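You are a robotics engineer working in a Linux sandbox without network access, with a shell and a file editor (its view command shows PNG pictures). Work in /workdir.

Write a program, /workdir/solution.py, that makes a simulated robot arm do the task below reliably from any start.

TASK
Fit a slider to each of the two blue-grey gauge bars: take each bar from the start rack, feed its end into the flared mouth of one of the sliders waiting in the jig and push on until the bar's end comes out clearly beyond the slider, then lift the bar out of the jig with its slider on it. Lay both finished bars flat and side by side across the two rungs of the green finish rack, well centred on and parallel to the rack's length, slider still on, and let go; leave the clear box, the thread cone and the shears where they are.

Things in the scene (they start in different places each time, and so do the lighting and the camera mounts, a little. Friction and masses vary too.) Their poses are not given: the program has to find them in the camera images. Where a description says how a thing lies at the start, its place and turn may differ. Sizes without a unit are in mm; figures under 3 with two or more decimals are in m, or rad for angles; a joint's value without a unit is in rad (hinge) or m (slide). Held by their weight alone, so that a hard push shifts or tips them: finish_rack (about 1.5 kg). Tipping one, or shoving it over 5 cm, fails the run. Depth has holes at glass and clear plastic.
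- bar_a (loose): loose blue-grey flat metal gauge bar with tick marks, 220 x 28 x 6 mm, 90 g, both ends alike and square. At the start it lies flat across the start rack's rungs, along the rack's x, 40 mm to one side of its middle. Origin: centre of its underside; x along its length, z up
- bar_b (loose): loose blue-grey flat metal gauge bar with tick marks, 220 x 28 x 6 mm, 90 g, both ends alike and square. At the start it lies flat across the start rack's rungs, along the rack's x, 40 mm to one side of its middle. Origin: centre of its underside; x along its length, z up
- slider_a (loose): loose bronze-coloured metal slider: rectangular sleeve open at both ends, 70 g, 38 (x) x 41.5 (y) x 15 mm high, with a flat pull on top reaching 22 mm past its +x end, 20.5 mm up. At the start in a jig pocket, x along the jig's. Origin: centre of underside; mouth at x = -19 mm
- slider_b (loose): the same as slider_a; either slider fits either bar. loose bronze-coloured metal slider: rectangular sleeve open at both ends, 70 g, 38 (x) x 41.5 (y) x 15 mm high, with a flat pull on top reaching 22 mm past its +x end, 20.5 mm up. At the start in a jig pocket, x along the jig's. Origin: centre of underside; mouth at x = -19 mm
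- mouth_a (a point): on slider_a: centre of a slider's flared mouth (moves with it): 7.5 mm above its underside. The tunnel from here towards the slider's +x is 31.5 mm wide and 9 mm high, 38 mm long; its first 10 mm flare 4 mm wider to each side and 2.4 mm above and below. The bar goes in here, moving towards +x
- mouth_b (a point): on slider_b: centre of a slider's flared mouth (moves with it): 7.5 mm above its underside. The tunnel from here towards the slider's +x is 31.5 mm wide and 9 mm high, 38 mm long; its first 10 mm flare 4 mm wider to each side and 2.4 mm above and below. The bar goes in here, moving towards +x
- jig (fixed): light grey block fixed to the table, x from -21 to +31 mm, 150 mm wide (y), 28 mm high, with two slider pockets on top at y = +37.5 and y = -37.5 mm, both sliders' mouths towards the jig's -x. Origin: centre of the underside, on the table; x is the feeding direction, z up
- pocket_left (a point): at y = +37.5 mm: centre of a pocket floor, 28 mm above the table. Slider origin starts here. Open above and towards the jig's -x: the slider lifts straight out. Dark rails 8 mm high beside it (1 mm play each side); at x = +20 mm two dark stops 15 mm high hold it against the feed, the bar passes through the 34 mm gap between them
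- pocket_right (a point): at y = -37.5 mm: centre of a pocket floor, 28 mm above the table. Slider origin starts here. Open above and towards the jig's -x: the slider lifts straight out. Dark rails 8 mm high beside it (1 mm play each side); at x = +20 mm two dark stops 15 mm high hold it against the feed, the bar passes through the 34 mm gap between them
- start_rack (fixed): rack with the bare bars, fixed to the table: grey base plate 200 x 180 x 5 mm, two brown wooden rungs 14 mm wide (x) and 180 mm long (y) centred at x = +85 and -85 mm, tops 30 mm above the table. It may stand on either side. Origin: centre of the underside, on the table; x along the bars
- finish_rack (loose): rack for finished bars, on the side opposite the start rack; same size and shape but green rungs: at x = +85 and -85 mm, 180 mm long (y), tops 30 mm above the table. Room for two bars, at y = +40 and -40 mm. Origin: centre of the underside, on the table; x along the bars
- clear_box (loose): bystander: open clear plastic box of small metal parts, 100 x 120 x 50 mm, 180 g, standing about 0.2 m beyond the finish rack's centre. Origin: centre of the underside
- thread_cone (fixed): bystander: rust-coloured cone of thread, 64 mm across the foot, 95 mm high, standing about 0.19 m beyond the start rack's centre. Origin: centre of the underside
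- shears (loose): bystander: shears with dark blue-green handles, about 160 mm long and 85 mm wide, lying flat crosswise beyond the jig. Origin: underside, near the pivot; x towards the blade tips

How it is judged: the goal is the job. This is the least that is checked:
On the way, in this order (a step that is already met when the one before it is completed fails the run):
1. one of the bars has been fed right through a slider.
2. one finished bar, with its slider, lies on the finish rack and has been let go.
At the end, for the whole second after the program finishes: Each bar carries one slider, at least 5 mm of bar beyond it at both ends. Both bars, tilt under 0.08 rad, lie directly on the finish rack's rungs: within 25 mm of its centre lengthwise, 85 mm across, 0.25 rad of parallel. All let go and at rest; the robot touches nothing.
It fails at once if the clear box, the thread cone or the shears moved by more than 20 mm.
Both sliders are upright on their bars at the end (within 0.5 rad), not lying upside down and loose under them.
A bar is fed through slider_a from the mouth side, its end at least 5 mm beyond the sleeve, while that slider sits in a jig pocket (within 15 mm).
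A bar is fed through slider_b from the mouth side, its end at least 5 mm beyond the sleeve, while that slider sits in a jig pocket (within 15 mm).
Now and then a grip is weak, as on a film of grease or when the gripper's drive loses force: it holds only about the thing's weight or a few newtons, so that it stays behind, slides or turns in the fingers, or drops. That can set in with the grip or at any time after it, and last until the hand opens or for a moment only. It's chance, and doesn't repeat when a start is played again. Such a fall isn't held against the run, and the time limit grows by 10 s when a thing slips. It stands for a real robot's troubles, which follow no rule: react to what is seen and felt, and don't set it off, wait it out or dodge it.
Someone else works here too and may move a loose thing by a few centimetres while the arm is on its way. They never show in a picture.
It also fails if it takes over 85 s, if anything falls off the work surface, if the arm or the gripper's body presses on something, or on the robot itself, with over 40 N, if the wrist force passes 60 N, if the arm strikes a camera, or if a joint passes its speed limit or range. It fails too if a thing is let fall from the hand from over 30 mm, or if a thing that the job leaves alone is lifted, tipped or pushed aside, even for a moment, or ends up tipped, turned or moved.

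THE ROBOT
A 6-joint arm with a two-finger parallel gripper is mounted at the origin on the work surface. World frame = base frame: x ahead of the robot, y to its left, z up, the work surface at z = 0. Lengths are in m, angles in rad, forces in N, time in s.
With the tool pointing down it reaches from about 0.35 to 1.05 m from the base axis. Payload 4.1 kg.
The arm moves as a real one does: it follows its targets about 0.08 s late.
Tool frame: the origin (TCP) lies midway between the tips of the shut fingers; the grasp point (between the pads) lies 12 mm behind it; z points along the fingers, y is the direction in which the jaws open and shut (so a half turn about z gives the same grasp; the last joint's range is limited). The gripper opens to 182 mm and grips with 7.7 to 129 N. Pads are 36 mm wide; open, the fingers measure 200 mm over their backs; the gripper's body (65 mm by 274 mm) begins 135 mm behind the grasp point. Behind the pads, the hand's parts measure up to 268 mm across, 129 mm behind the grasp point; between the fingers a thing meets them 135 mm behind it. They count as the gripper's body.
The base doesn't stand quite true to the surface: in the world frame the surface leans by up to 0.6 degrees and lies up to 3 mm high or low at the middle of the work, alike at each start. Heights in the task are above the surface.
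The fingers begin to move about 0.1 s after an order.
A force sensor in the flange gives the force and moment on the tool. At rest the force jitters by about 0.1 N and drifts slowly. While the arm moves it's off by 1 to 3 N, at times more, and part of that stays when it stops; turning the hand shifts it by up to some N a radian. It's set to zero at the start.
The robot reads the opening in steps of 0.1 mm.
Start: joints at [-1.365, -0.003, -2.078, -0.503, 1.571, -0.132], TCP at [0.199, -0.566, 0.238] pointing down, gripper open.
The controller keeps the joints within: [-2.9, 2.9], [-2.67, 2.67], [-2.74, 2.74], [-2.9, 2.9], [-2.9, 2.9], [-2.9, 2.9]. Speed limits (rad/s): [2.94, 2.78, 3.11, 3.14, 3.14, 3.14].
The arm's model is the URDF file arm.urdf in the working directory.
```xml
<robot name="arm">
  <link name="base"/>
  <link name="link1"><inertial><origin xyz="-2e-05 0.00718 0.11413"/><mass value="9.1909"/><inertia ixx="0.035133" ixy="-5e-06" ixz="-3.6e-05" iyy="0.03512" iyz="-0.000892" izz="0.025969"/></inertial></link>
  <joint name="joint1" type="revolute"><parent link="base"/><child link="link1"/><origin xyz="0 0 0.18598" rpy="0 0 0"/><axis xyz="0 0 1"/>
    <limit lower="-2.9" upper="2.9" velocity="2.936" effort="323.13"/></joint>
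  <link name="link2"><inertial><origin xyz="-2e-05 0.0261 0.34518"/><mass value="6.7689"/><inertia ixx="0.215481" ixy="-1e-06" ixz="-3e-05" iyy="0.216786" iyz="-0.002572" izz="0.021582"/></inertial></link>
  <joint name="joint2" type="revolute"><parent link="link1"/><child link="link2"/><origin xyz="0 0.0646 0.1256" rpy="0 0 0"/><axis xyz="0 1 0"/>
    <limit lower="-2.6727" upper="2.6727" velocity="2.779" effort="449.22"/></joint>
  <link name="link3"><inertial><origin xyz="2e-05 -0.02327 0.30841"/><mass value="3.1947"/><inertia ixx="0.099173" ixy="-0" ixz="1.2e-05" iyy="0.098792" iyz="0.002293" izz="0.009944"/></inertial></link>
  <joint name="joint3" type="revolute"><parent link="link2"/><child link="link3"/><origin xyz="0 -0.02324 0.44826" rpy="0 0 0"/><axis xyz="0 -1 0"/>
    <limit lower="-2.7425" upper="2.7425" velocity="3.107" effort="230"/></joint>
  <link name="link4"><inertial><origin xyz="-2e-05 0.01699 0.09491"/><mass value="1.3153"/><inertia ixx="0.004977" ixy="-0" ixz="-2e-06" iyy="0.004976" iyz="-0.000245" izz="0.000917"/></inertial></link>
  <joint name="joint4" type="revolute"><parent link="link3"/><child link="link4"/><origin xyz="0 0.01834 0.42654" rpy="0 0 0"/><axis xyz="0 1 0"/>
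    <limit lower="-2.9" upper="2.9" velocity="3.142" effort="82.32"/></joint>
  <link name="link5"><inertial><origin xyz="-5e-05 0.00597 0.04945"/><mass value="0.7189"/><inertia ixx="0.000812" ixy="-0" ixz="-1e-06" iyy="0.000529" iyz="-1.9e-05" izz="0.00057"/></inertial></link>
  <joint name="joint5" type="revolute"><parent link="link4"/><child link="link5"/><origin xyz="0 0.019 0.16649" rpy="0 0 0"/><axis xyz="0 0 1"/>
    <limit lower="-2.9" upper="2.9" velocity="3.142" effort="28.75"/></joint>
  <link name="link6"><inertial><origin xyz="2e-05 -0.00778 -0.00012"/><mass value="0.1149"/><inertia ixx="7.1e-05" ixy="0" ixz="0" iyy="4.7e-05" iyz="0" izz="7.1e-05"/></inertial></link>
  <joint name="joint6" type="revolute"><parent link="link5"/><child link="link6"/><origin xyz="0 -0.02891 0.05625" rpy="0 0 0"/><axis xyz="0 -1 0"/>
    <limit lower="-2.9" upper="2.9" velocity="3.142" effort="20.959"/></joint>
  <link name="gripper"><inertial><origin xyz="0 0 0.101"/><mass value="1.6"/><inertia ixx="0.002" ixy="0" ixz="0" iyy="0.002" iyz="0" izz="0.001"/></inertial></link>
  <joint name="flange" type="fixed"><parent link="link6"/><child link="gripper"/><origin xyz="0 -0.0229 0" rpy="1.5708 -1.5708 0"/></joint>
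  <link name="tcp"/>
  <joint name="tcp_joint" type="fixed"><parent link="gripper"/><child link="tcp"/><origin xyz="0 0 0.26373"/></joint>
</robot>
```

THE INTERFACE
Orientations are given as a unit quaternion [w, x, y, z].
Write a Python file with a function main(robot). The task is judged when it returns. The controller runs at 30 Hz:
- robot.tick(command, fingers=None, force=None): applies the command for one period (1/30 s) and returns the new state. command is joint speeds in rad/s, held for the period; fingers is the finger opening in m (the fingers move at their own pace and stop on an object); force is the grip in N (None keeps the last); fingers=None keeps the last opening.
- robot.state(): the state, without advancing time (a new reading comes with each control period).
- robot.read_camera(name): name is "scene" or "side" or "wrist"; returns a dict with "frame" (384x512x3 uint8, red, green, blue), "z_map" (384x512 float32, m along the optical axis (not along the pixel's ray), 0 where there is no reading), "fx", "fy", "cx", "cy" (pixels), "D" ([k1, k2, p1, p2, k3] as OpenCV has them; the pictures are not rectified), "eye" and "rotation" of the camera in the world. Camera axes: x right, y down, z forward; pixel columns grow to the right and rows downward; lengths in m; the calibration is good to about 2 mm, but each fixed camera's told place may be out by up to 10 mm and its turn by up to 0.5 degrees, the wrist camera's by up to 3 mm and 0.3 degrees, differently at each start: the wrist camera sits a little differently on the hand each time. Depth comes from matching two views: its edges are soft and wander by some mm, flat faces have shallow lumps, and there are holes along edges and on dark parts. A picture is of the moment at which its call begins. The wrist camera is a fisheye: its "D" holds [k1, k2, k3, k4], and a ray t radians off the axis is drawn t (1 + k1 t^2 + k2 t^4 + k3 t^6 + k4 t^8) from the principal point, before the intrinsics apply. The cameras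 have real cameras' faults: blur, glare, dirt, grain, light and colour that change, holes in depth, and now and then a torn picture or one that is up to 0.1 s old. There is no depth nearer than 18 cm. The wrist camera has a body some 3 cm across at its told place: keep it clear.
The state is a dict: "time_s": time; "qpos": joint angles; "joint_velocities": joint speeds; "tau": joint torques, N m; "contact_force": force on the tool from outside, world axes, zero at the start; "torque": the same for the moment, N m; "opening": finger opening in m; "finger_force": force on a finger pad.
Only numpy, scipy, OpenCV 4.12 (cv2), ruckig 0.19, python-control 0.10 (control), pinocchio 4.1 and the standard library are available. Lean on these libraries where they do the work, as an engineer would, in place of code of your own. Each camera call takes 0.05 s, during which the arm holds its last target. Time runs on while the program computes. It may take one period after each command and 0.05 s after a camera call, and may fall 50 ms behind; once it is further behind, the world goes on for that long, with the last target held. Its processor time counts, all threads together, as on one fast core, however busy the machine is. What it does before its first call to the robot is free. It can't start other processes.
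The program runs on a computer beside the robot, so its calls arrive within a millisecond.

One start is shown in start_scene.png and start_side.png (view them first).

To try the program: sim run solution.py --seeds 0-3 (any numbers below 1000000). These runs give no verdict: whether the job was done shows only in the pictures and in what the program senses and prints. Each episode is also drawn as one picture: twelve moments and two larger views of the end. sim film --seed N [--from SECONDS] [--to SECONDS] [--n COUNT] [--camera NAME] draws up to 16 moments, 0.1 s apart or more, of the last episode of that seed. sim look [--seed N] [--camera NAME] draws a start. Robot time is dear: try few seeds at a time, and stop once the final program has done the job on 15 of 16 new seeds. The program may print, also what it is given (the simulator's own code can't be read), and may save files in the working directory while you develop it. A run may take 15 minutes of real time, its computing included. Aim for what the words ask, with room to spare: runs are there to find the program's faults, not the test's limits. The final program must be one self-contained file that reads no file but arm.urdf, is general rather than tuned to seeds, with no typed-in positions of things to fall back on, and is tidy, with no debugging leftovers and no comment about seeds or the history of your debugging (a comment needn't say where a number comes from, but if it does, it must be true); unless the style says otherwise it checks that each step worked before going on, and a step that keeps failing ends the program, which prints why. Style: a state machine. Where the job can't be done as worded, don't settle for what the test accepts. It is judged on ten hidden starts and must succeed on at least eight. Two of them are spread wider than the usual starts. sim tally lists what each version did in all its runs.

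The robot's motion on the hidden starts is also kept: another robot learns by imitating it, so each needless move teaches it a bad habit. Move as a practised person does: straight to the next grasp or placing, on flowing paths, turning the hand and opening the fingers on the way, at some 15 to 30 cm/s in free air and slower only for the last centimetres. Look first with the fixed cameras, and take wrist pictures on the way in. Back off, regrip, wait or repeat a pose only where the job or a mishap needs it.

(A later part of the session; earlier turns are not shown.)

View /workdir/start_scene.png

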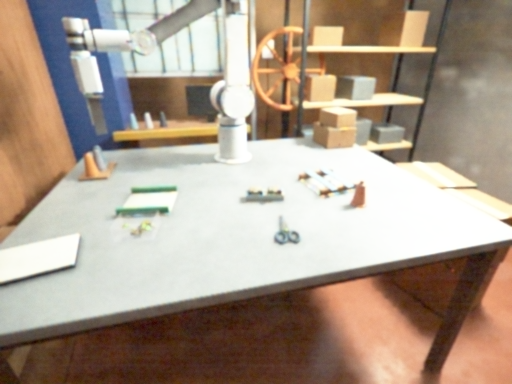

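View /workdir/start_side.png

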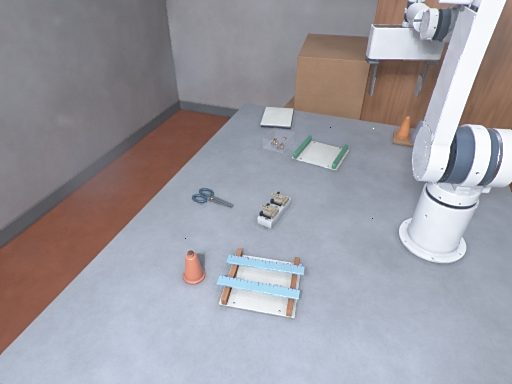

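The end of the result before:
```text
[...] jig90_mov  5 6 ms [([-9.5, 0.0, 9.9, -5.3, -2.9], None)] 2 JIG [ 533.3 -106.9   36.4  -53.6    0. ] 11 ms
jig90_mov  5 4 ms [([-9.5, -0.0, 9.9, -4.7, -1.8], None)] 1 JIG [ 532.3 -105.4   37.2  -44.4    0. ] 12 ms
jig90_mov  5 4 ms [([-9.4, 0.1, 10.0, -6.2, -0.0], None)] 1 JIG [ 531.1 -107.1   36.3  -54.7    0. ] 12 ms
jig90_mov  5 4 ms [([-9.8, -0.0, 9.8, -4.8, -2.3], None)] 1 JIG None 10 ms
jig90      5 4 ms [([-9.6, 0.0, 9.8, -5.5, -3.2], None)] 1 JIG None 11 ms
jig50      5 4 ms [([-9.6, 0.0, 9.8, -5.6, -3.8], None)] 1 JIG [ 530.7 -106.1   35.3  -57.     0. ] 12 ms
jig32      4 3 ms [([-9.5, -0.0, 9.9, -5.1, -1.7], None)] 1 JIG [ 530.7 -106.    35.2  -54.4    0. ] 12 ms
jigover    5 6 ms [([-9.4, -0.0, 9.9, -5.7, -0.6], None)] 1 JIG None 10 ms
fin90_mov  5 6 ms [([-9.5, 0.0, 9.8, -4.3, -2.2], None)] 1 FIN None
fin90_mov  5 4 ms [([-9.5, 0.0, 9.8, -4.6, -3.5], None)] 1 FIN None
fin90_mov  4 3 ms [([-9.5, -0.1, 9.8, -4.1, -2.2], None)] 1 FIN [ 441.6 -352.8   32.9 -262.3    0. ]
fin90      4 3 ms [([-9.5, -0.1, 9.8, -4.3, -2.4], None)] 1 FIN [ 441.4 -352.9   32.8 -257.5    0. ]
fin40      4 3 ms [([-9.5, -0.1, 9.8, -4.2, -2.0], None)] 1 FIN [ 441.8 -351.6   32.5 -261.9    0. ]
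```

```bash
cd /workdir; python3 - <<'E'
s=open('solution.py').read()
s=s.replace('''        fits = [fit_outline(picture, picture.tint, pose * frame(x), BAR_OUTLINE, (0.007, 0.003))
                for x in {round(front - BAR_LENGTH / 2, 2): front - BAR_LENGTH / 2}.values()]
        pose, found = fits[0]
''','''        pose, found = fit_outline(picture, picture.tint, pose * frame(front - BAR_LENGTH / 2), BAR_OUTLINE, (0.007, 0.003))
''')
s+='''

# ---------------------------------------------------------------------------- moving

class Kinematics:
    """The arm's model, in terms of the z-up hand frame."""
    FLIP = pin.SE3(np.diag([1.0, -1.0, -1.0]), np.zeros(3))

    def __init__(self):
        self.model = pin.buildModelFromUrdf("arm.urdf")
        self.data = self.model.createData()
        self.tcp = self.model.getFrameId("tcp")

    def hand(self, q):
        pin.framesForwardKinematics(self.model, self.data, q)
        return self.data.oMf[self.tcp] * self.FLIP

    def joints(self, hand, q, rounds=3):
        for _ in range(rounds):
            now = self.hand(q)
            error = np.r_[hand.translation - now.translation, pin.log3(hand.rotation @ now.rotation.T)]
            jacobian = pin.computeFrameJacobian(self.model, self.data, q, self.tcp, pin.LOCAL_WORLD_ALIGNED)
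            q = q + np.clip(np.linalg.solve(jacobian, error), -0.4, 0.4)
        return q

    def within_limits(self, q, margin):
        return np.all(np.abs(q) < self.model.upperPositionLimit - margin)

    def gravity(self, q):
        return pin.computeGeneralizedGravity(self.model, self.data, q)


class Servo:
    """Turns joint references into speed commands, leading them by what dry friction would cost.

    Left alone, a joint that reverses trails by some 10 mrad, several mm at the hand.
    The gains and frictions were fitted to logged joint torques.
    """
    STIFFNESS = np.array([6200, 7300, 3340, 1290, 480, 378.0])
    DAMPING = np.array([336, 373, 158, 26, 8, 5.3])
    FRICTION = np.array([30.3, 23.4, 18.3, 5.9, 1.6, 1.2])
    DELAY = np.array([0.017, 0.019, 0.018, 0.046, 0.05, 0.054])
    LAG = 0.08

    def __init__(self, kinematics, state):
        self.kinematics = kinematics
        self.target = np.array(state["qpos"])
        self.speed = np.zeros(6)
        self.integral = np.zeros(6)
        self.time = state["time_s"]
        self.history = deque([(self.time, self.target)], maxlen=12)

    def command(self, reference, state):
        now, q = state["time_s"], state["qpos"]
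        last = self.history[-1][1]
        if now - self.time > DT / 2:    # the target was held, as during a camera call
            self.speed = np.zeros(6)
            self.history.append((now, last))
        times, references = zip(*self.history)
        error = np.array([np.interp(now - self.LAG, times, track) for track in np.transpose(references)]) - q
        # The drive's own integral term is what is left of its torque.
        integral = (state["tau"] - self.kinematics.gravity(q) + self.DAMPING * state["joint_velocities"]
                    - self.STIFFNESS * (self.target - self.DELAY * self.speed - q))
        self.integral += 0.3 * (integral - self.integral)
        friction = self.FRICTION * np.tanh(((reference - last) / DT + 8 * error) / 0.012)
        lead = np.clip((friction - self.integral) / self.STIFFNESS + 0.3 * error, -0.013, 0.013)
        self.speed = np.clip((reference + lead - self.target) / DT, -2.0, 2.0)
        self.target = self.target + self.speed * DT
        self.time = now + DT
        self.history.append((self.time, reference))
        return self.speed


class Arm:
    """Jerk-limited motion of the hand. Going across and going up or down are aimed separately and overlap.

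    The axes are: along the way, across it, z, yaw and pitch.
    """

    def __init__(self, robot, kinematics):
        self.robot, self.kinematics = robot, kinematics
        self.state = robot.state()
        self.servo = Servo(kinematics, self.state)
        self.fingers = None
        self.watch = None       # called after each period; may raise a Mishap
        self.ruckig, self.plan, self.next = Ruckig(5, DT), InputParameter(5), OutputParameter(5)
        self.plan.synchronization = Synchronization.No
        self.plan.max_velocity = [FAST, GENTLE, GENTLE, 1.0, 0.5]
        self.plan.max_acceleration = [0.7, 0.5, 0.6, 2.5, 1.5]
        self.plan.max_jerk = [4.0, 4.0, 4.0, 15.0, 10.0]
        self.freeze()

    @property
    def hand(self):
        """Where the hand is."""
        return self.kinematics.hand(self.state["qpos"])

    @property
    def force(self):
        return np.array(self.state["contact_force"])

    @property
    def position(self):
        """Where the hand is told to be: x, y, z, yaw, pitch."""
        return self.axes @ self.plan.current_position

    @property
    def gap(self):
        """The distance still to go across."""
        return np.linalg.norm(np.subtract(self.plan.target_position, self.plan.current_position)[:2])

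    @property
    def drop(self):
        """The distance still to go up or down."""
        return abs(self.plan.target_position[2] - self.plan.current_position[2])

    def freeze(self):
        """Stop at once, where the hand is."""
        self.q = np.array(self.state["qpos"])
        self.axes = np.eye(5)
        self.plan.current_position = self.plan.target_position = coords(self.hand)
        self.plan.current_velocity = self.plan.current_acceleration = np.zeros(5)

    def brake(self):
        """Come smoothly to rest."""
        velocity = np.array(self.plan.current_velocity)
        self.plan.target_position = self.plan.current_position + velocity * (
            np.abs(velocity) / self.plan.max_acceleration / 2 + 0.1)

    def across(self, goal, speed=FAST, heading=None):
        """Aim at a pose's x, y and turn: in a straight line, or along a heading that is joined first."""
        here, there = self.position, coords(goal)
        there[2] = self.plan.target_position[2]
        way = there - here
        duration = np.hypot(way[0], way[1]) / speed if heading is None else 0.0
        axes = np.eye(5)
        axes[:3, :3] = frame(yaw=np.arctan2(way[1], way[0]) if heading is None else heading).rotation
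        plan, change = self.plan, axes.T @ self.axes
        plan.current_position = change @ plan.current_position
        plan.current_velocity = change @ plan.current_velocity
        plan.current_acceleration = change @ plan.current_acceleration
        plan.target_position = axes.T @ there
        turning = np.clip(np.abs(way[3:]) / max(duration - 0.2, 0.2), 0.1, 1.0)
        plan.max_velocity = [speed, speed, plan.max_velocity[2], *turning]
        self.axes = axes

    def vertically(self, z, speed=GENTLE):
        target, limits = self.plan.target_position, self.plan.max_velocity
        target[2], limits[2] = z, speed
        self.plan.target_position, self.plan.max_velocity = target, limits

    def step(self):
        """One control period. True once the aim is reached."""
        result = self.ruckig.update(self.plan, self.next)
        self.next.pass_to_input(self.plan)
        q = self.kinematics.joints(frame(*self.position), self.q)
        if not self.kinematics.within_limits(q, 0.015):
            raise Mishap("the way leads out of the arm's reach", None)
        self.q = q
        command = self.servo.command(q, self.robot.state())
        self.state = self.robot.tick(command, fingers=self.fingers, force=GRIP_FORCE)
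        if self.watch:
            self.watch()
        return result == Result.Finished

    def run(self, until=lambda: False):
        """Move on until the condition holds or the aim is reached."""
        while not until() and not self.step():
            pass

    def wait(self, seconds, until=lambda: False):
        for _ in range(round(seconds / DT)):
            if until():
                break
            self.step()

    def reaches(self, hand):
        q = self.kinematics.joints(hand, self.q, rounds=12)
        return self.kinematics.within_limits(q, 0.08) and apart(self.kinematics.hand(q), hand) < 1e-4


# ---------------------------------------------------------------------------- the job

class Job:
    """The state machine. Each state is a method that returns the next state's name."""
    TRIES = 4

    def __init__(self, robot, kinematics):
        self.robot = robot
        self.arm = Arm(robot, kinematics)
        self.cameras = {}
        self.start = self.finish = self.jig = None
        self.jig_measured = False
        self.waiting = []       # poses of the bare bars on the start rack
        self.pockets = []       # y of the pockets that still hold a slider, in the order of use
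        self.slots = []         # y of the free places on the finish rack, in the order of use
        self.bar = None         # the bar being worked on, as last seen lying
        self.held = None        # the bar in the hand, in the hand's frame
        self.tail_up = 0.0      # pitch of the bar during the feed
        self.calm = np.zeros(3)

    def run(self):
        state, failures = "survey", Counter()
        while state != "done":
            try:
                print(f"{self.arm.state['time_s']:5.1f} s  {state}")
                state = getattr(self, state)()
            except Mishap as mishap:
                print(f"{self.arm.state['time_s']:5.1f} s  {state}: {mishap}")
                failures[state, len(self.slots)] += 1
                self.arm.watch = None
                self.arm.brake()
                if mishap.then is None or failures[state, len(self.slots)] >= self.TRIES:
                    print(f"Giving up in state {state}: {mishap}")
                    self.arm.run()
                    return
                state = state if mishap.then == "again" else mishap.then
        print("Both bars lie on the finish rack with their sliders on.")

    # ------------------------------------------------------------------------ states

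    def survey(self):
        """Find the layout and choose an order that keeps each feed lane clear of the other bar."""
        known = {}
        for name in ("side", "scene"):
            if len(known) < 3:
                find_layout(self.shoot(name, (0.6, 0.0), 0.7), known)
        if len(known) < 3:
            raise Mishap(f"the fixed cameras show only {sorted(known)}", "again")
        self.start, self.finish, self.jig = known["start"], known["finish"], known["jig"]
        side = np.sign(self.jig.actInv(self.start).translation[1])
        self.waiting = [self.start * frame(y=y) for y in (-side * SLOT_Y, side * SLOT_Y)]
        self.pockets = [-side * POCKET_Y, side * POCKET_Y]
        self.slots = [-side * SLOT_Y, side * SLOT_Y]
        return "choose"

    def choose(self):
        if not self.slots:
            return "done"
        self.bar = Bar(self.waiting.pop(0))
        return "pick"

    def pick(self):
        arm = self.arm
        arm.fingers = OPENING
        self.tail_up = 0.02 if self.lane_crosses_rung() else 0.0

        def sight(picture):
            bars = sorted(find_bars(picture, coords(self.bar.pose)[3]), key=lambda bar: apart(bar.pose, self.bar.pose))
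            if not bars or apart(bars[0].pose, self.bar.pose) > 0.07:
                return None
            self.bar = bars[0]
            if self.waiting and len(bars) > 1:
                self.waiting[0] = bars[1].pose
            return self.bar.pose * grasp.inverse()

        grasp = self.choose_grasp()
        self.approach(self.bar.pose * grasp.inverse(), sight, "the bar", "search")
        arm.run()
        arm.fingers = 0.0
        arm.wait(0.8, until=lambda: arm.state["opening"] < BAR_WIDTH + 0.001 and arm.state["finger_force"] > 0.5)
        arm.wait(DT)
        if abs(arm.state["opening"] - BAR_WIDTH) > 0.002:
            raise Mishap(f"the fingers closed to {arm.state['opening'] * 1000:.0f} mm", "search")
        x, _, z, _, pitch = coords(arm.hand.actInv(self.bar.pose))
        self.held = Bar(frame(x, 0, z, 0, pitch), self.bar.slider)
        self.lift()
        return "feed"

    def feed(self):
        arm, pocket = self.arm, self.pockets[0]
        entry = SLEEVE_LENGTH / 2 + STAND_OFF + BAR_LENGTH / 2

        def hand_for(behind):
            return self.lane(behind) * self.held.pose.inverse()

        def sight(picture):
            self.check_hold(picture)
            jig = find_sliders(picture, self.jig, self.pockets, turn=len(self.pockets) > 1)
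            if jig is None:
                return None
            self.jig = jig
            return hand_for(entry)

        self.approach(hand_for(entry), sight, "the slider", "again")
        arm.run(until=lambda: arm.drop < 0.002)
        sight(self.look())
        goal = hand_for(SLIDER_SEAT)
        self.guard(12.0, "back_out")
        arm.across(goal, FEED, heading=coords(self.jig)[3])
        arm.vertically(goal.translation[2])
        arm.run()
        self.check_hold(self.look())
        if self.held.slider is None or self.held.slider > SLIDER_LIMIT:
            raise Mishap("the bar has not come far enough through the slider", "back_out")
        self.pockets.pop(0)
        self.lift()
        return "place"

    def place(self):
        arm = self.arm

        def hand_for(rack):
            setback = max(0.002, self.held.slider - SLIDER_LIMIT + 0.010)
            return rack * frame(-setback, self.slots[0]) * self.held.pose.inverse()

        def sight(picture):
            self.check_hold(picture)
            rack = find_finish_rack(picture, self.finish)
            if rack is None:
                return None
            self.finish = rack
            return hand_for(rack)

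        self.approach(hand_for(self.finish), sight, "the finish rack", "again")
        arm.run()
        self.let_go()
        return "inspect"

    def inspect(self):
        """On the way up, check how the bar lies."""
        arm = self.arm
        self.lift(look=False)
        picture = self.look()
        place = self.finish * frame(y=self.slots[0])
        bars = [bar for bar in find_bars(picture, coords(place)[3]) if apart(bar.pose, place) < 0.03]
        for bar in bars:
            print("   laid", np.round(coords(place.actInv(bar.pose)) * 1000, 1), bar.slider)
        self.slots.pop(0)
        if not self.slots:
            arm.run()
        return "choose"

    def search(self):
        raise Mishap("not written", None)

    back_out = restage = search

    # ------------------------------------------------------------------------ helpers

    def shoot(self, name, centre, radius):
        shot = self.robot.read_camera(name)
        if name not in self.cameras:
            self.cameras[name] = Camera(shot)
        return Picture(self.cameras[name], shot, centre, radius)

    def look(self):
        """A wrist picture of what lies under and ahead of the hand."""
        self.arm.state = self.robot.state()
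        return self.shoot("wrist", (self.arm.hand * frame(0.06)).translation, 0.26)

    def lane(self, behind):
        """The bar's pose in the feed lane with its centre this far behind the slider's."""
        return self.jig * frame(0, self.pockets[0], 0.0004, 0, self.tail_up) * frame(-behind)

    def lane_crosses_rung(self):
        rungs = grid([-RUNG_X, RUNG_X], np.linspace(-RUNG_LENGTH / 2, RUNG_LENGTH / 2, 19)).reshape(-1, 3)
        x, y, _ = to_local(self.lane(0), np.vstack([to_world(rack, rungs) for rack in (self.start, self.finish)])).T
        return np.any((x < 0) & (x > -0.21) & (np.abs(y) < 0.055))

    def choose_grasp(self):
        """The bar's pose in the hand: near the balance, the hand leaning out as far as the elbow needs at the jig."""
        depth = SHALLOW if self.tail_up else DEEP
        for lean in np.arange(0, 0.5, 0.05):
            clear = JIG_BACK + PAD_WIDTH / 2 / np.cos(lean) + 0.012 * np.tan(lean) + 0.006
            grasp = frame(SLIDER_SEAT - clear, 0, PAD_WIDTH / 2 * np.sin(lean) - depth, 0, lean).inverse()
            if self.arm.reaches(self.lane(0.16) * grasp.inverse()):
                return grasp
        raise Mishap("the feed lane is out of reach", None)

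    def guard(self, limit, then):
        """From now on, stop on an unexpected force and notice an empty hand."""
        arm, calm = self.arm, self.arm.force

        def watch():
            if self.held and arm.state["opening"] < BAR_WIDTH - 0.005:
                raise Mishap("the bar has left the fingers", "search")
            if np.linalg.norm(arm.force - calm) > limit:
                arm.freeze()
                raise Mishap(f"unexpected force {np.round(arm.force - calm, 1)} N", then)

        arm.watch = watch

    def check_hold(self, picture):
        """Measure how the bar sits in the hand."""
        hand = self.arm.hand
        bars = [Bar(hand.actInv(bar.pose), bar.slider) for bar in find_bars(picture, coords(hand)[3])]
        bars = [bar for bar in bars if np.linalg.norm(bar.pose.inverse().translation[1:] * (3, 1)) < 0.03]
        if bars:
            self.held = bars[0]
            print("   held", np.round(coords(self.held.pose) * 1000, 1), self.held.slider)

    def lift(self, look=True):
        """Go up, and return once the way across is free."""
        arm = self.arm
        self.guard(15.0, "search")
        z = arm.position[2]
        arm.vertically(CRUISE - 0.012 if self.held else CRUISE + 0.01)
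        arm.run(until=lambda: arm.position[2] > z + 0.016)
        if look:
            self.check_hold(self.look())

    def let_go(self):
        arm = self.arm
        arm.watch, self.held, arm.fingers = None, None, OPENING
        arm.wait(0.6, until=lambda: arm.state["opening"] > BAR_WIDTH + 0.006)

    def approach(self, goal, sight, what, unseen):
        """Cross to above a hand pose, correct it from wrist pictures on the way in and start down."""
        arm = self.arm
        self.guard(20.0, "search")
        arm.vertically(CRUISE - 0.012 if self.held else CRUISE + 0.01)
        here, there = arm.position[:2], goal.translation[:2]
        nearest = here + np.clip(-here @ (there - here) / ((there - here) @ (there - here) + 1e-9), 0, 1) * (there - here)
        room = min(0.45, np.linalg.norm(here), np.linalg.norm(there))
        if np.linalg.norm(nearest) < room - 0.02:      # keep away from the base
            yaw, pitch = (arm.position[3:] + coords(goal)[3:]) / 2
            arm.across(frame(*(nearest * (room + 0.03) / np.linalg.norm(nearest)), 0, yaw, pitch))
            arm.run(until=lambda: arm.gap < 0.12)
        arm.across(goal)
        arm.run(until=lambda: arm.gap < 0.035)
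        last = None
        for attempt in range(6):
            seen = sight(self.look())
            print("   seen", None if seen is None else np.round(coords(seen) * 1000, 1))
            agreed = seen is not None and last is not None and np.all(
                np.abs(coords(seen) - coords(last)) < (0.004, 0.004, 0.002, 0.03, 0.03))
            if seen is not None:
                goal = last = seen
                arm.across(goal)
            z = goal.translation[2]
            if agreed:
                arm.run(until=lambda: arm.gap < 0.003)
                arm.vertically(z)
                self.guard(9.0, "search")
                return
            if attempt == 0 and seen is not None:
                arm.run(until=lambda: arm.gap < 0.012)
                arm.vertically(z)
                arm.run(until=lambda: arm.gap < 0.002 or arm.drop < 0.036)
            else:
                arm.vertically(min(arm.position[2], z + 0.03) if last else arm.position[2])
                arm.run(until=lambda: arm.gap < 0.002 and arm.drop < 0.003)
        raise Mishap(f"no steady sight of {what}", unseen)


KINEMATICS = Kinematics()


def main(robot):
    Job(robot, KINEMATICS).run()
'''
open('solution.py','w').write(s)
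E
cat > dev/rec.py <<'E'
import sys,pickle,time,os,traceback,numpy as np
sys.path.insert(0,'/workdir');os.chdir('/workdir')
import solution as S
class Rec:
    def __init__(s,r):s.r=r;s.log=[];s.pics=[];s.job=None;s.hook=None
    def state(s):return s.r.state()
    def tick(s,c,fingers=None,force=None):
        if s.hook:fingers,force=s.hook(s,fingers,force)
        st=s.r.tick(c,fingers=fingers,force=force);a=s.job.arm;s.log.append((a.position,a.q,st,np.array(c)));return st
    def read_camera(s,n):
        st=s.r.state();d=s.r.read_camera(n);j=s.job;f=sys._getframe();names=[]
        while f:names.append(f.f_code.co_name);f=f.f_back
        cp=lambda p:None if p is None else S.coords(p)
        s.pics.append(dict(d,name=n,state=st,tag=names[names.index('run')-1],jig=cp(j.jig),finish=cp(j.finish),pockets=list(j.pockets)));return d
def go(robot,hook=None):
    r=Rec(robot);r.hook=hook;r.job=S.Job(r,S.KINEMATICS)
    try:r.job.run()
    except Exception:traceback.print_exc(file=sys.stdout)
    finally:
        key='%d'%(r.pics[0]['eye'][2]*1e5);print('key',key)
        pickle.dump(dict(log=r.log,pics=r.pics),open('/workdir/data/r_%s.pkl'%key,'wb'))
def main(robot):go(robot)
E
sim run dev/rec.py --seeds 0-1
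```

```text
seed 0: ran (11.73 s, 0.25 s of it while the program computed)
  peaks (forces smoothed over 0.04 s; joint_speed as a share of its limit): {'wrist_N': 3.42, 'joint_speed': 0.46}
  printed:
      0.0 s  survey
      0.0 s  choose
      0.0 s  pick
       seen [ 445.5  338.6   21.9 -303.9   47.2]
       seen [ 446.1  339.1   22.1 -306.2   48. ]
       held [ -5.5  -0.3  12.1   0.7 -48.5] None
      5.6 s  feed
       held [ -5.2   0.1  12.1  -3.7 -50. ] None
       seen [437.4  -9.4  24.3 538.7  50. ]
       held [ -5.3   0.1  12.1  -3.9 -48.6] None
       seen [436.7  -8.4  24.2 534.6  48.6]
       held [ -5.2  -0.   12.2  -2.5 -48.3] None
       held [ -5.3   0.   11.9  -2.6 -50.9] 0.050500000000000184
       held [ -5.2  -0.1  12.2  -2.7 -47.5] None
     10.4 s  place
    Traceback (most recent call last):
      File "/workdir/dev/rec.py", line 17, in go
        try:r.job.run()
            ~~~~~~~~~^^
      File "/workdir/solution.py", line 538, in run
        state = getattr(self, state)()
      File "/workdir/solution.py", line 646, in place
        self.approach(hand_for(self.finish), sight, "the finish rack", "again")
                      ~~~~~~~~^^^^^^^^^^^^^
      File "/workdir/solution.py", line 635, in hand_for
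        setback = max(0.002, self.held.slider - SLIDER_LIMIT + 0.010)
                             ~~~~~~~~~~~~~~~~~^~~~~~~~~~~~~~
    TypeError: unsupported operand type(s) for -: 'NoneType' and 'float'
    key 77935
seed 1: ran (9.83 s, 0.25 s of it while the program computed)
  peaks (forces smoothed over 0.04 s; joint_speed as a share of its limit): {'wrist_N': 3.53, 'joint_speed': 0.18}
  printed:
      0.0 s  survey
      0.0 s  choose
      0.0 s  pick
       seen [ 568.8 -332.5   16.5  260.9    2.6]
       seen [ 568.7 -333.3   16.8  258.2    2.4]
       held [-5.4  2.5 13.3  1.   0. ] None
      3.8 s  feed
       held [-5.6  2.7 13.5  1.   2.3] None
       seen None
       held [-5.6  2.7 13.4 -1.3  1.9] None
       seen [503.7 -41.   20.7  78.4  -1.9]
       held [-5.5  2.8 13.3 -1.8 -1.5] None
       seen [503.7 -41.7  21.   79.9   1.5]
       held [-5.6  2.6 13.5  0.   2.2] None
       held [-5.4  2.6 13.3 -0.2 -1. ] None
      8.4 s  feed: the bar has not come far enough through the slider
      8.4 s  back_out
      8.4 s  back_out: not written
    Giving up in state back_out: not written
    key 79538
seed 0 drawn, picture: /workdir/pics/film_21_0.png
seed 1 drawn, picture: /workdir/pics/film_21_1.png
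2 run
```

```bash
cd /workdir; wc -l solution.py; cat > dev/show.py <<'E'
import sys;sys.path.insert(0,'/workdir')
from common import *
from plot import plot
import solution as S
def load(k):return pickle.load(open(f'/workdir/data/r_{k}.pkl','rb'))
def sheet(pics,fn,cols=6,box=(60,240,160,340),z=1.85):
    ims=[]
    for d in pics:
        im=cv2.resize(d['frame'][box[0]:box[1],box[2]:box[3],::-1],None,fx=z,fy=z,interpolation=cv2.INTER_CUBIC);cv2.putText(im,'%s %.1f'%(d['tag'],d['state']['time_s']),(5,16),0,.55,(0,0,255),2);ims.append(im)
    ims+=[ims[0]*0]*(-len(ims)%cols);cv2.imwrite(fn,np.vstack([np.hstack(ims[i:i+cols]) for i in range(0,len(ims),cols)]))
def curves(o,t0=0,t1=99):
    L=[l for l in o['log'] if t0<=l[2]['time_s']<=t1];t=np.array([l[2]['time_s'] for l in L]);X=np.array([l[0] for l in L]);A=np.array([S.coords(S.KINEMATICS.hand(l[2]['qpos'])) for l in L])
    tk=np.c_[t[1:]-1/30+1e-6,t[1:]].ravel();Xk=np.stack([X[:-1],X[1:]],1).reshape(-1,5);Xl=np.stack([np.interp(t-.08,tk,Xk[:,k]) for k in range(5)],1)
    E=(A-Xl)*1e3;c,s=np.cos(A[:,3]),np.sin(A[:,3]);E[:,0],E[:,1]=c*E[:,0]+s*E[:,1],-s*E[:,0]+c*E[:,1]
    V=np.gradient(A[:,:3],t,axis=0)
    plot([('z',t,np.minimum(A[:,2],.12)),('speed flat, z',t,np.c_[np.hypot(V[:,0],V[:,1]),V[:,2]]),('err along,lat,z,yaw,pitch',t,np.clip(E,-5,5)),('cmd',t,[l[3] for l in L]),('F',t,[l[2]['contact_force'] for l in L]),('open mm, finger N',t,[(min(l[2]['opening'],.06)*1e3,l[2]['finger_force']) for l in L])],'/workdir/pics/p.png')
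if __name__=='__main__':
    ks=sys.argv[1].split(',');os_=[load(k) for k in ks]
    a=[float(x) for x in sys.argv[2:]] or [0,99]
    sheet([d for o in os_ for d in o['pics'] if d['name']=='wrist' and a[0]<=d['state']['time_s']<=a[1]],'/workdir/pics/s.png');curves(os_[0],*a)
E
python3 dev/show.py 77935,79538
```

View /workdir/pics/s.png

View /workdir/pics/p.png

```text
782 solution.py
```

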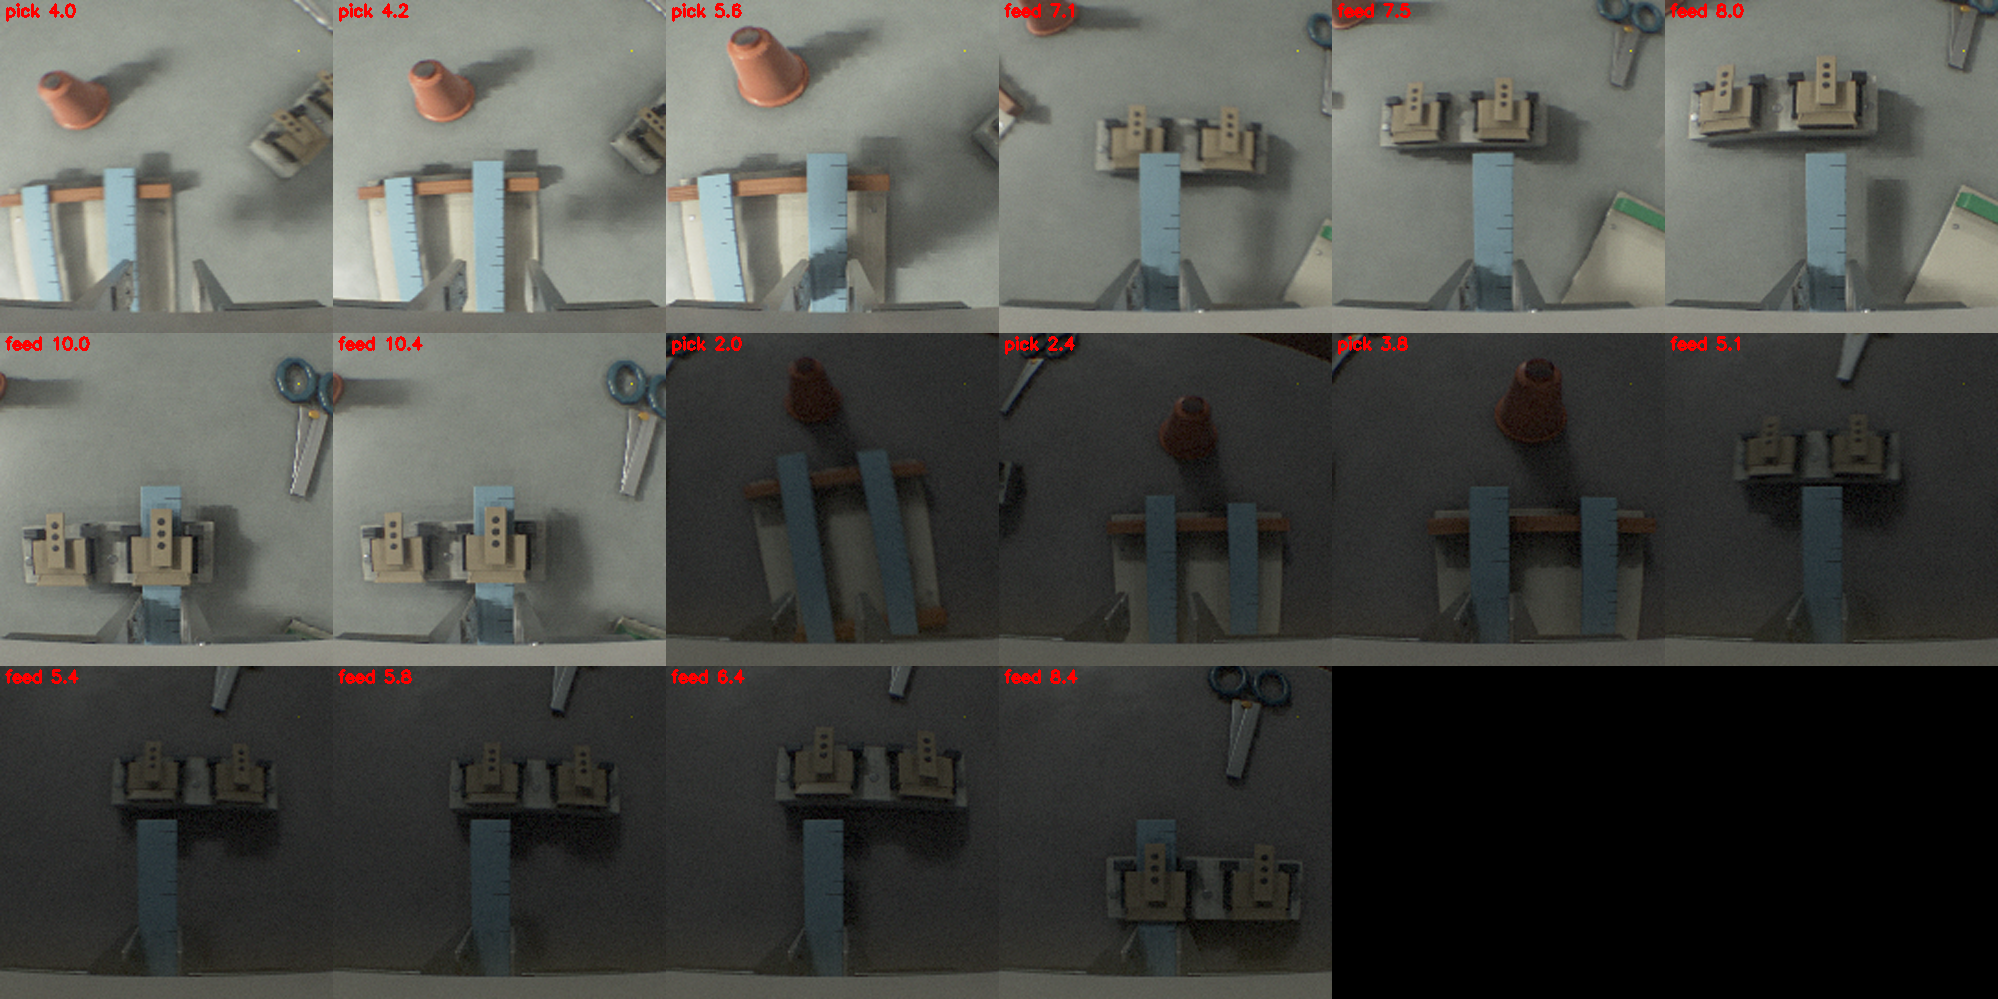

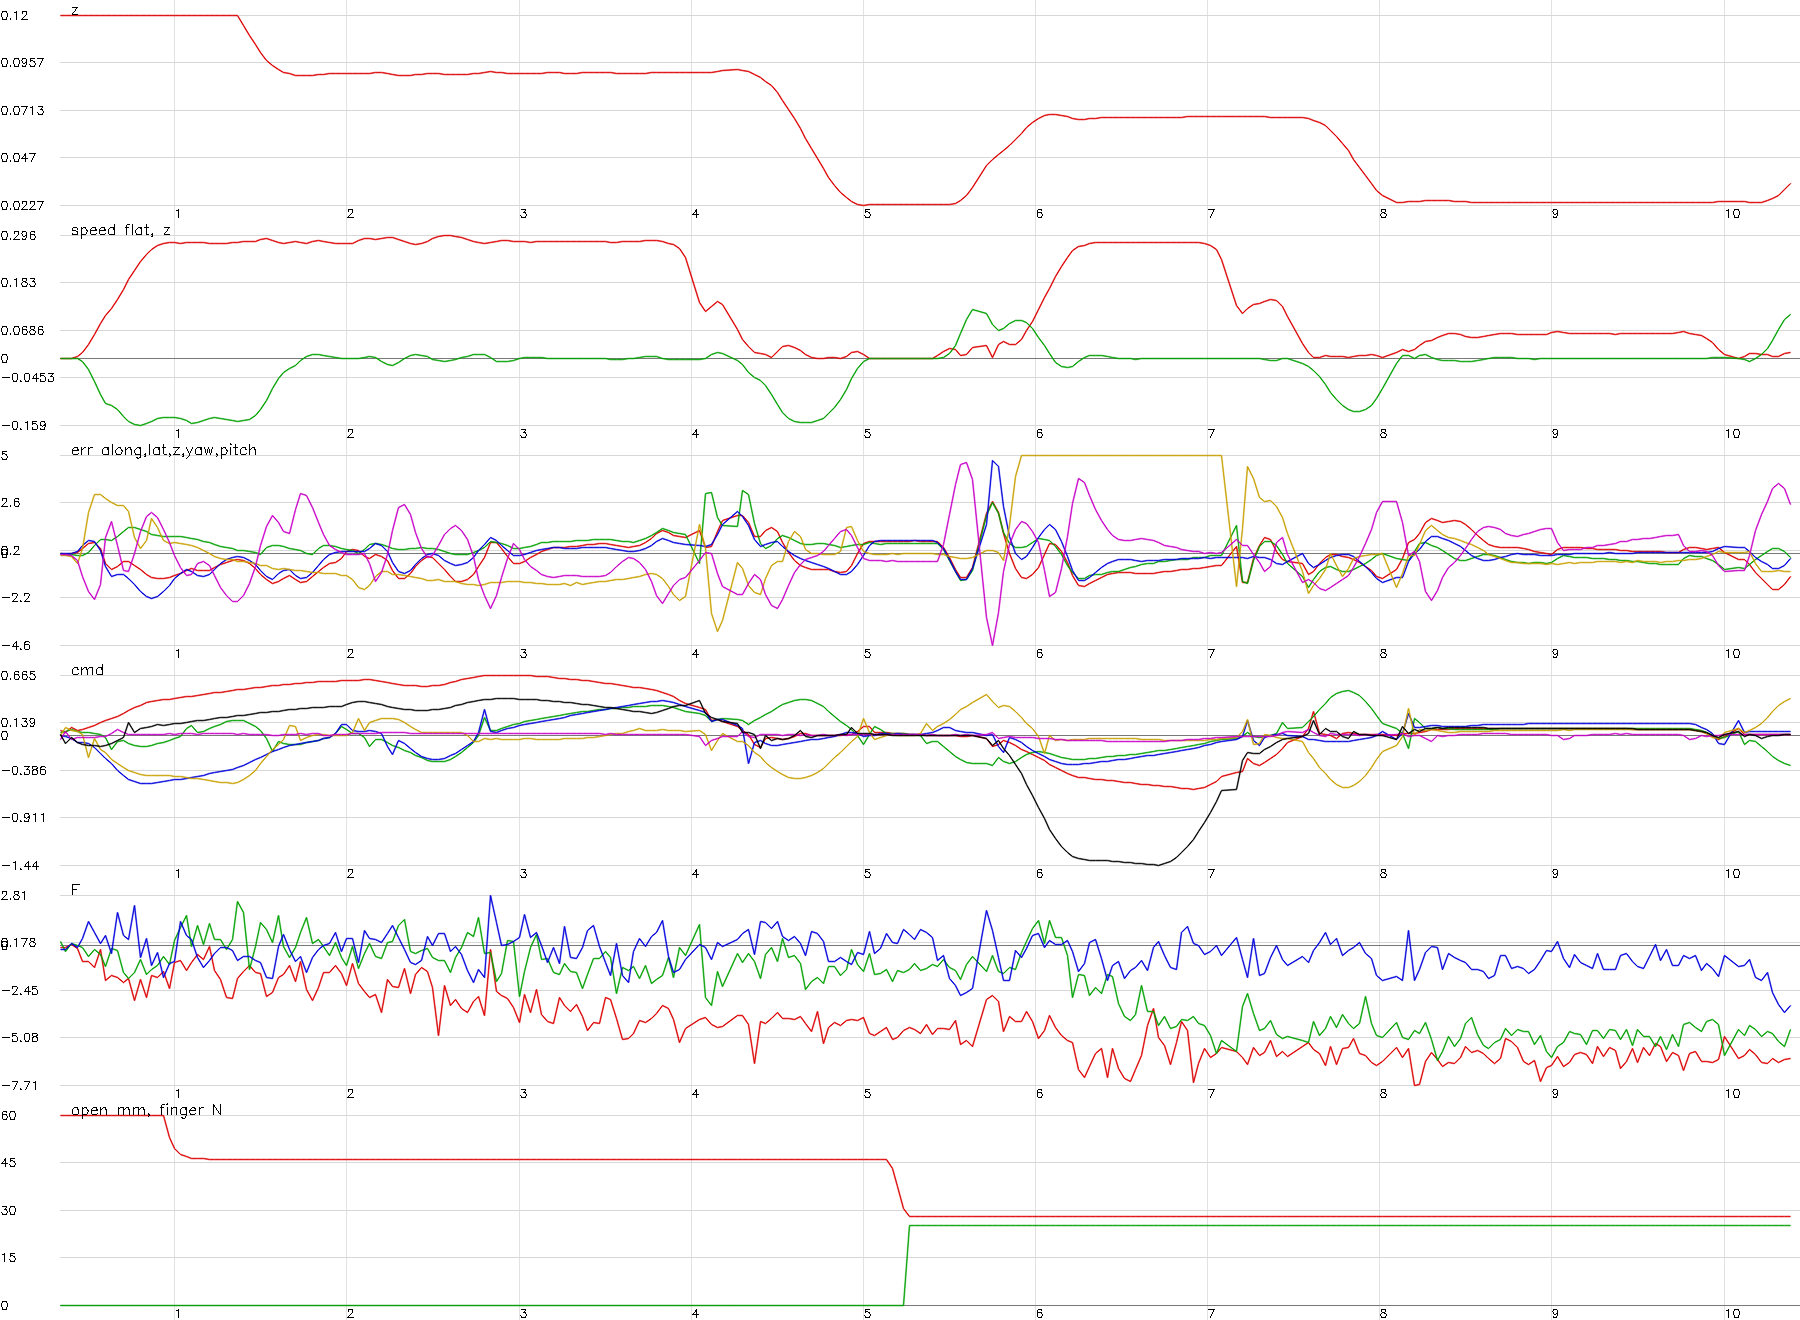

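```bash
cd /workdir; cat > dev/col.py <<'E'
from show import *
def cool(pic,d):
    bare=pic.valid&(abs(pic.height)<.003);w=np.median(d['frame'][bare],0);c=cv2.GaussianBlur((d['frame']/w).astype('f4'),(0,0),.9);r,g,b=cv2.split(c);return (b-r)/(b+r+.1),w,bare,c
ims=[]
for f in sorted(glob.glob('data/r_*.pkl')):
    o=pickle.load(open(f,'rb'));cam=None
    for d in o['pics']:
        if d['name']!='wrist':continue
        cam=cam or S.Camera(d);H=S.KINEMATICS.hand(d['state']['qpos']);pic=S.Picture(cam,d,(H*S.frame(.06)).translation,.26);k,w,bare,c=cool(pic,d)
        if d['tag']=='feed':
            im=np.uint8(np.clip(k[60:240,160:340]/.5+.5,0,1)*255);ims.append(cv2.resize(cv2.applyColorMap(im,cv2.COLORMAP_TURBO),None,fx=1.85,fy=1.85))
            J=S.frame(*d['jig']);P=S.to_world(J*S.frame(0,d['pockets'][0]),S.grid(np.linspace(-.015,.015,9),[-.015,-.012,.012,.015],.0075))
            print(f,w,'slider',np.percentile(pic.sample(k,P),(10,50,90)),'table',np.percentile(k[bare],(1,10,90,99)),'bar',np.percentile(pic.sample(k,S.to_world(H,S.grid(np.linspace(.02,.1,20),[0.,.005],.015))),(10,50,90)))
ims+=[ims[0]*0]*(-len(ims)%6);cv2.imwrite('pics/s.png',np.vstack([np.hstack(ims[i:i+6]) for i in range(0,len(ims),6)]))
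o=pickle.load(open('data/c0_80154.pkl','rb'));d=o['side'][0];pic=S.Picture(S.Camera(d),d,(.6,0),.7);k,w,bare,c=cool(pic,d)
P=S.to_world(S.frame(.592,-.324,.038,-.13),S.grid(np.linspace(-.08,.08,8),[-.04,.04]));print(w,pic.sample(d['frame'],P).reshape(-1,3),pic.sample(k,P).ravel(),pic.sample(pic.green,P).ravel())
E
python3 dev/col.py
```

View /workdir/pics/s.png

```text
data/r_77935.pkl [123. 126. 119.] slider [-0.126  -0.0615 -0.0212] table [-0.0283 -0.0066  0.0051  0.0129] bar [0.1215 0.1248 0.1302]
data/r_77935.pkl [122. 126. 118.] slider [-0.1301 -0.1246 -0.1169] table [-0.0206 -0.0043  0.0053  0.0118] bar [0.122  0.1249 0.1288]
data/r_77935.pkl [123. 126. 119.] slider [-0.1308 -0.1216 -0.1133] table [-0.0214 -0.005   0.0058  0.0136] bar [0.1205 0.1245 0.1289]
data/r_77935.pkl [128. 133. 124.] slider [-0.1261 -0.1186 -0.1132] table [-0.0268 -0.0061  0.0038  0.0172] bar [-0.1229 -0.1094  0.1229]
data/r_77935.pkl [128. 133. 124.] slider [-0.123  -0.1136 -0.1059] table [-0.0271 -0.006   0.0038  0.0159] bar [-0.1219 -0.0883  0.1237]
data/r_79538.pkl [43. 44. 42.] slider [-0.1177 -0.1032 -0.0259] table [-0.0765 -0.0244  0.0179  0.0345] bar [0.1552 0.1645 0.1686]
data/r_79538.pkl [43. 44. 42.] slider [-0.1108 -0.0989 -0.0433] table [-0.0755 -0.0231  0.0182  0.0327] bar [0.1508 0.1626 0.1693]
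data/r_79538.pkl [42. 43. 42.] slider [-0.1252 -0.1143 -0.1026] table [-0.0925 -0.0389  0.0073  0.0257] bar [0.1407 0.1513 0.1593]
data/r_79538.pkl [44. 44. 43.] slider [-0.1159 -0.1015 -0.0859] table [-0.071  -0.0254  0.0182  0.0361] bar [0.1569 0.1638 0.1707]
data/r_79538.pkl [45. 45. 44.] slider [-0.1247 -0.1163 -0.104 ] table [-0.1511 -0.0306  0.0176  0.0275] bar [-0.1145 -0.0972  0.1572]
[232. 228. 228.] [[211 228 237]
 [229 240 244]
 [216 232 241]
 [230 242 244]
 [206 222 230]
 [234 245 248]
 [210 225 232]
 [232 244 247]
 [219 234 242]
 [227 238 242]
 [208 223 232]
 [220 235 240]
 [210 212 213]
 [234 241 243]
 [216 228 235]
 [218 233 242]] [0.058  0.0343 0.0557 0.032  0.0557 0.0309 0.0509 0.0338 0.053  0.0342 0.0552 0.0417 0.0059 0.0164 0.0427 0.0524] [0. 0. 0. 0. 0. 0. 0. 0. 0. 0. 0. 0. 0. 0. 0. 0.]
```

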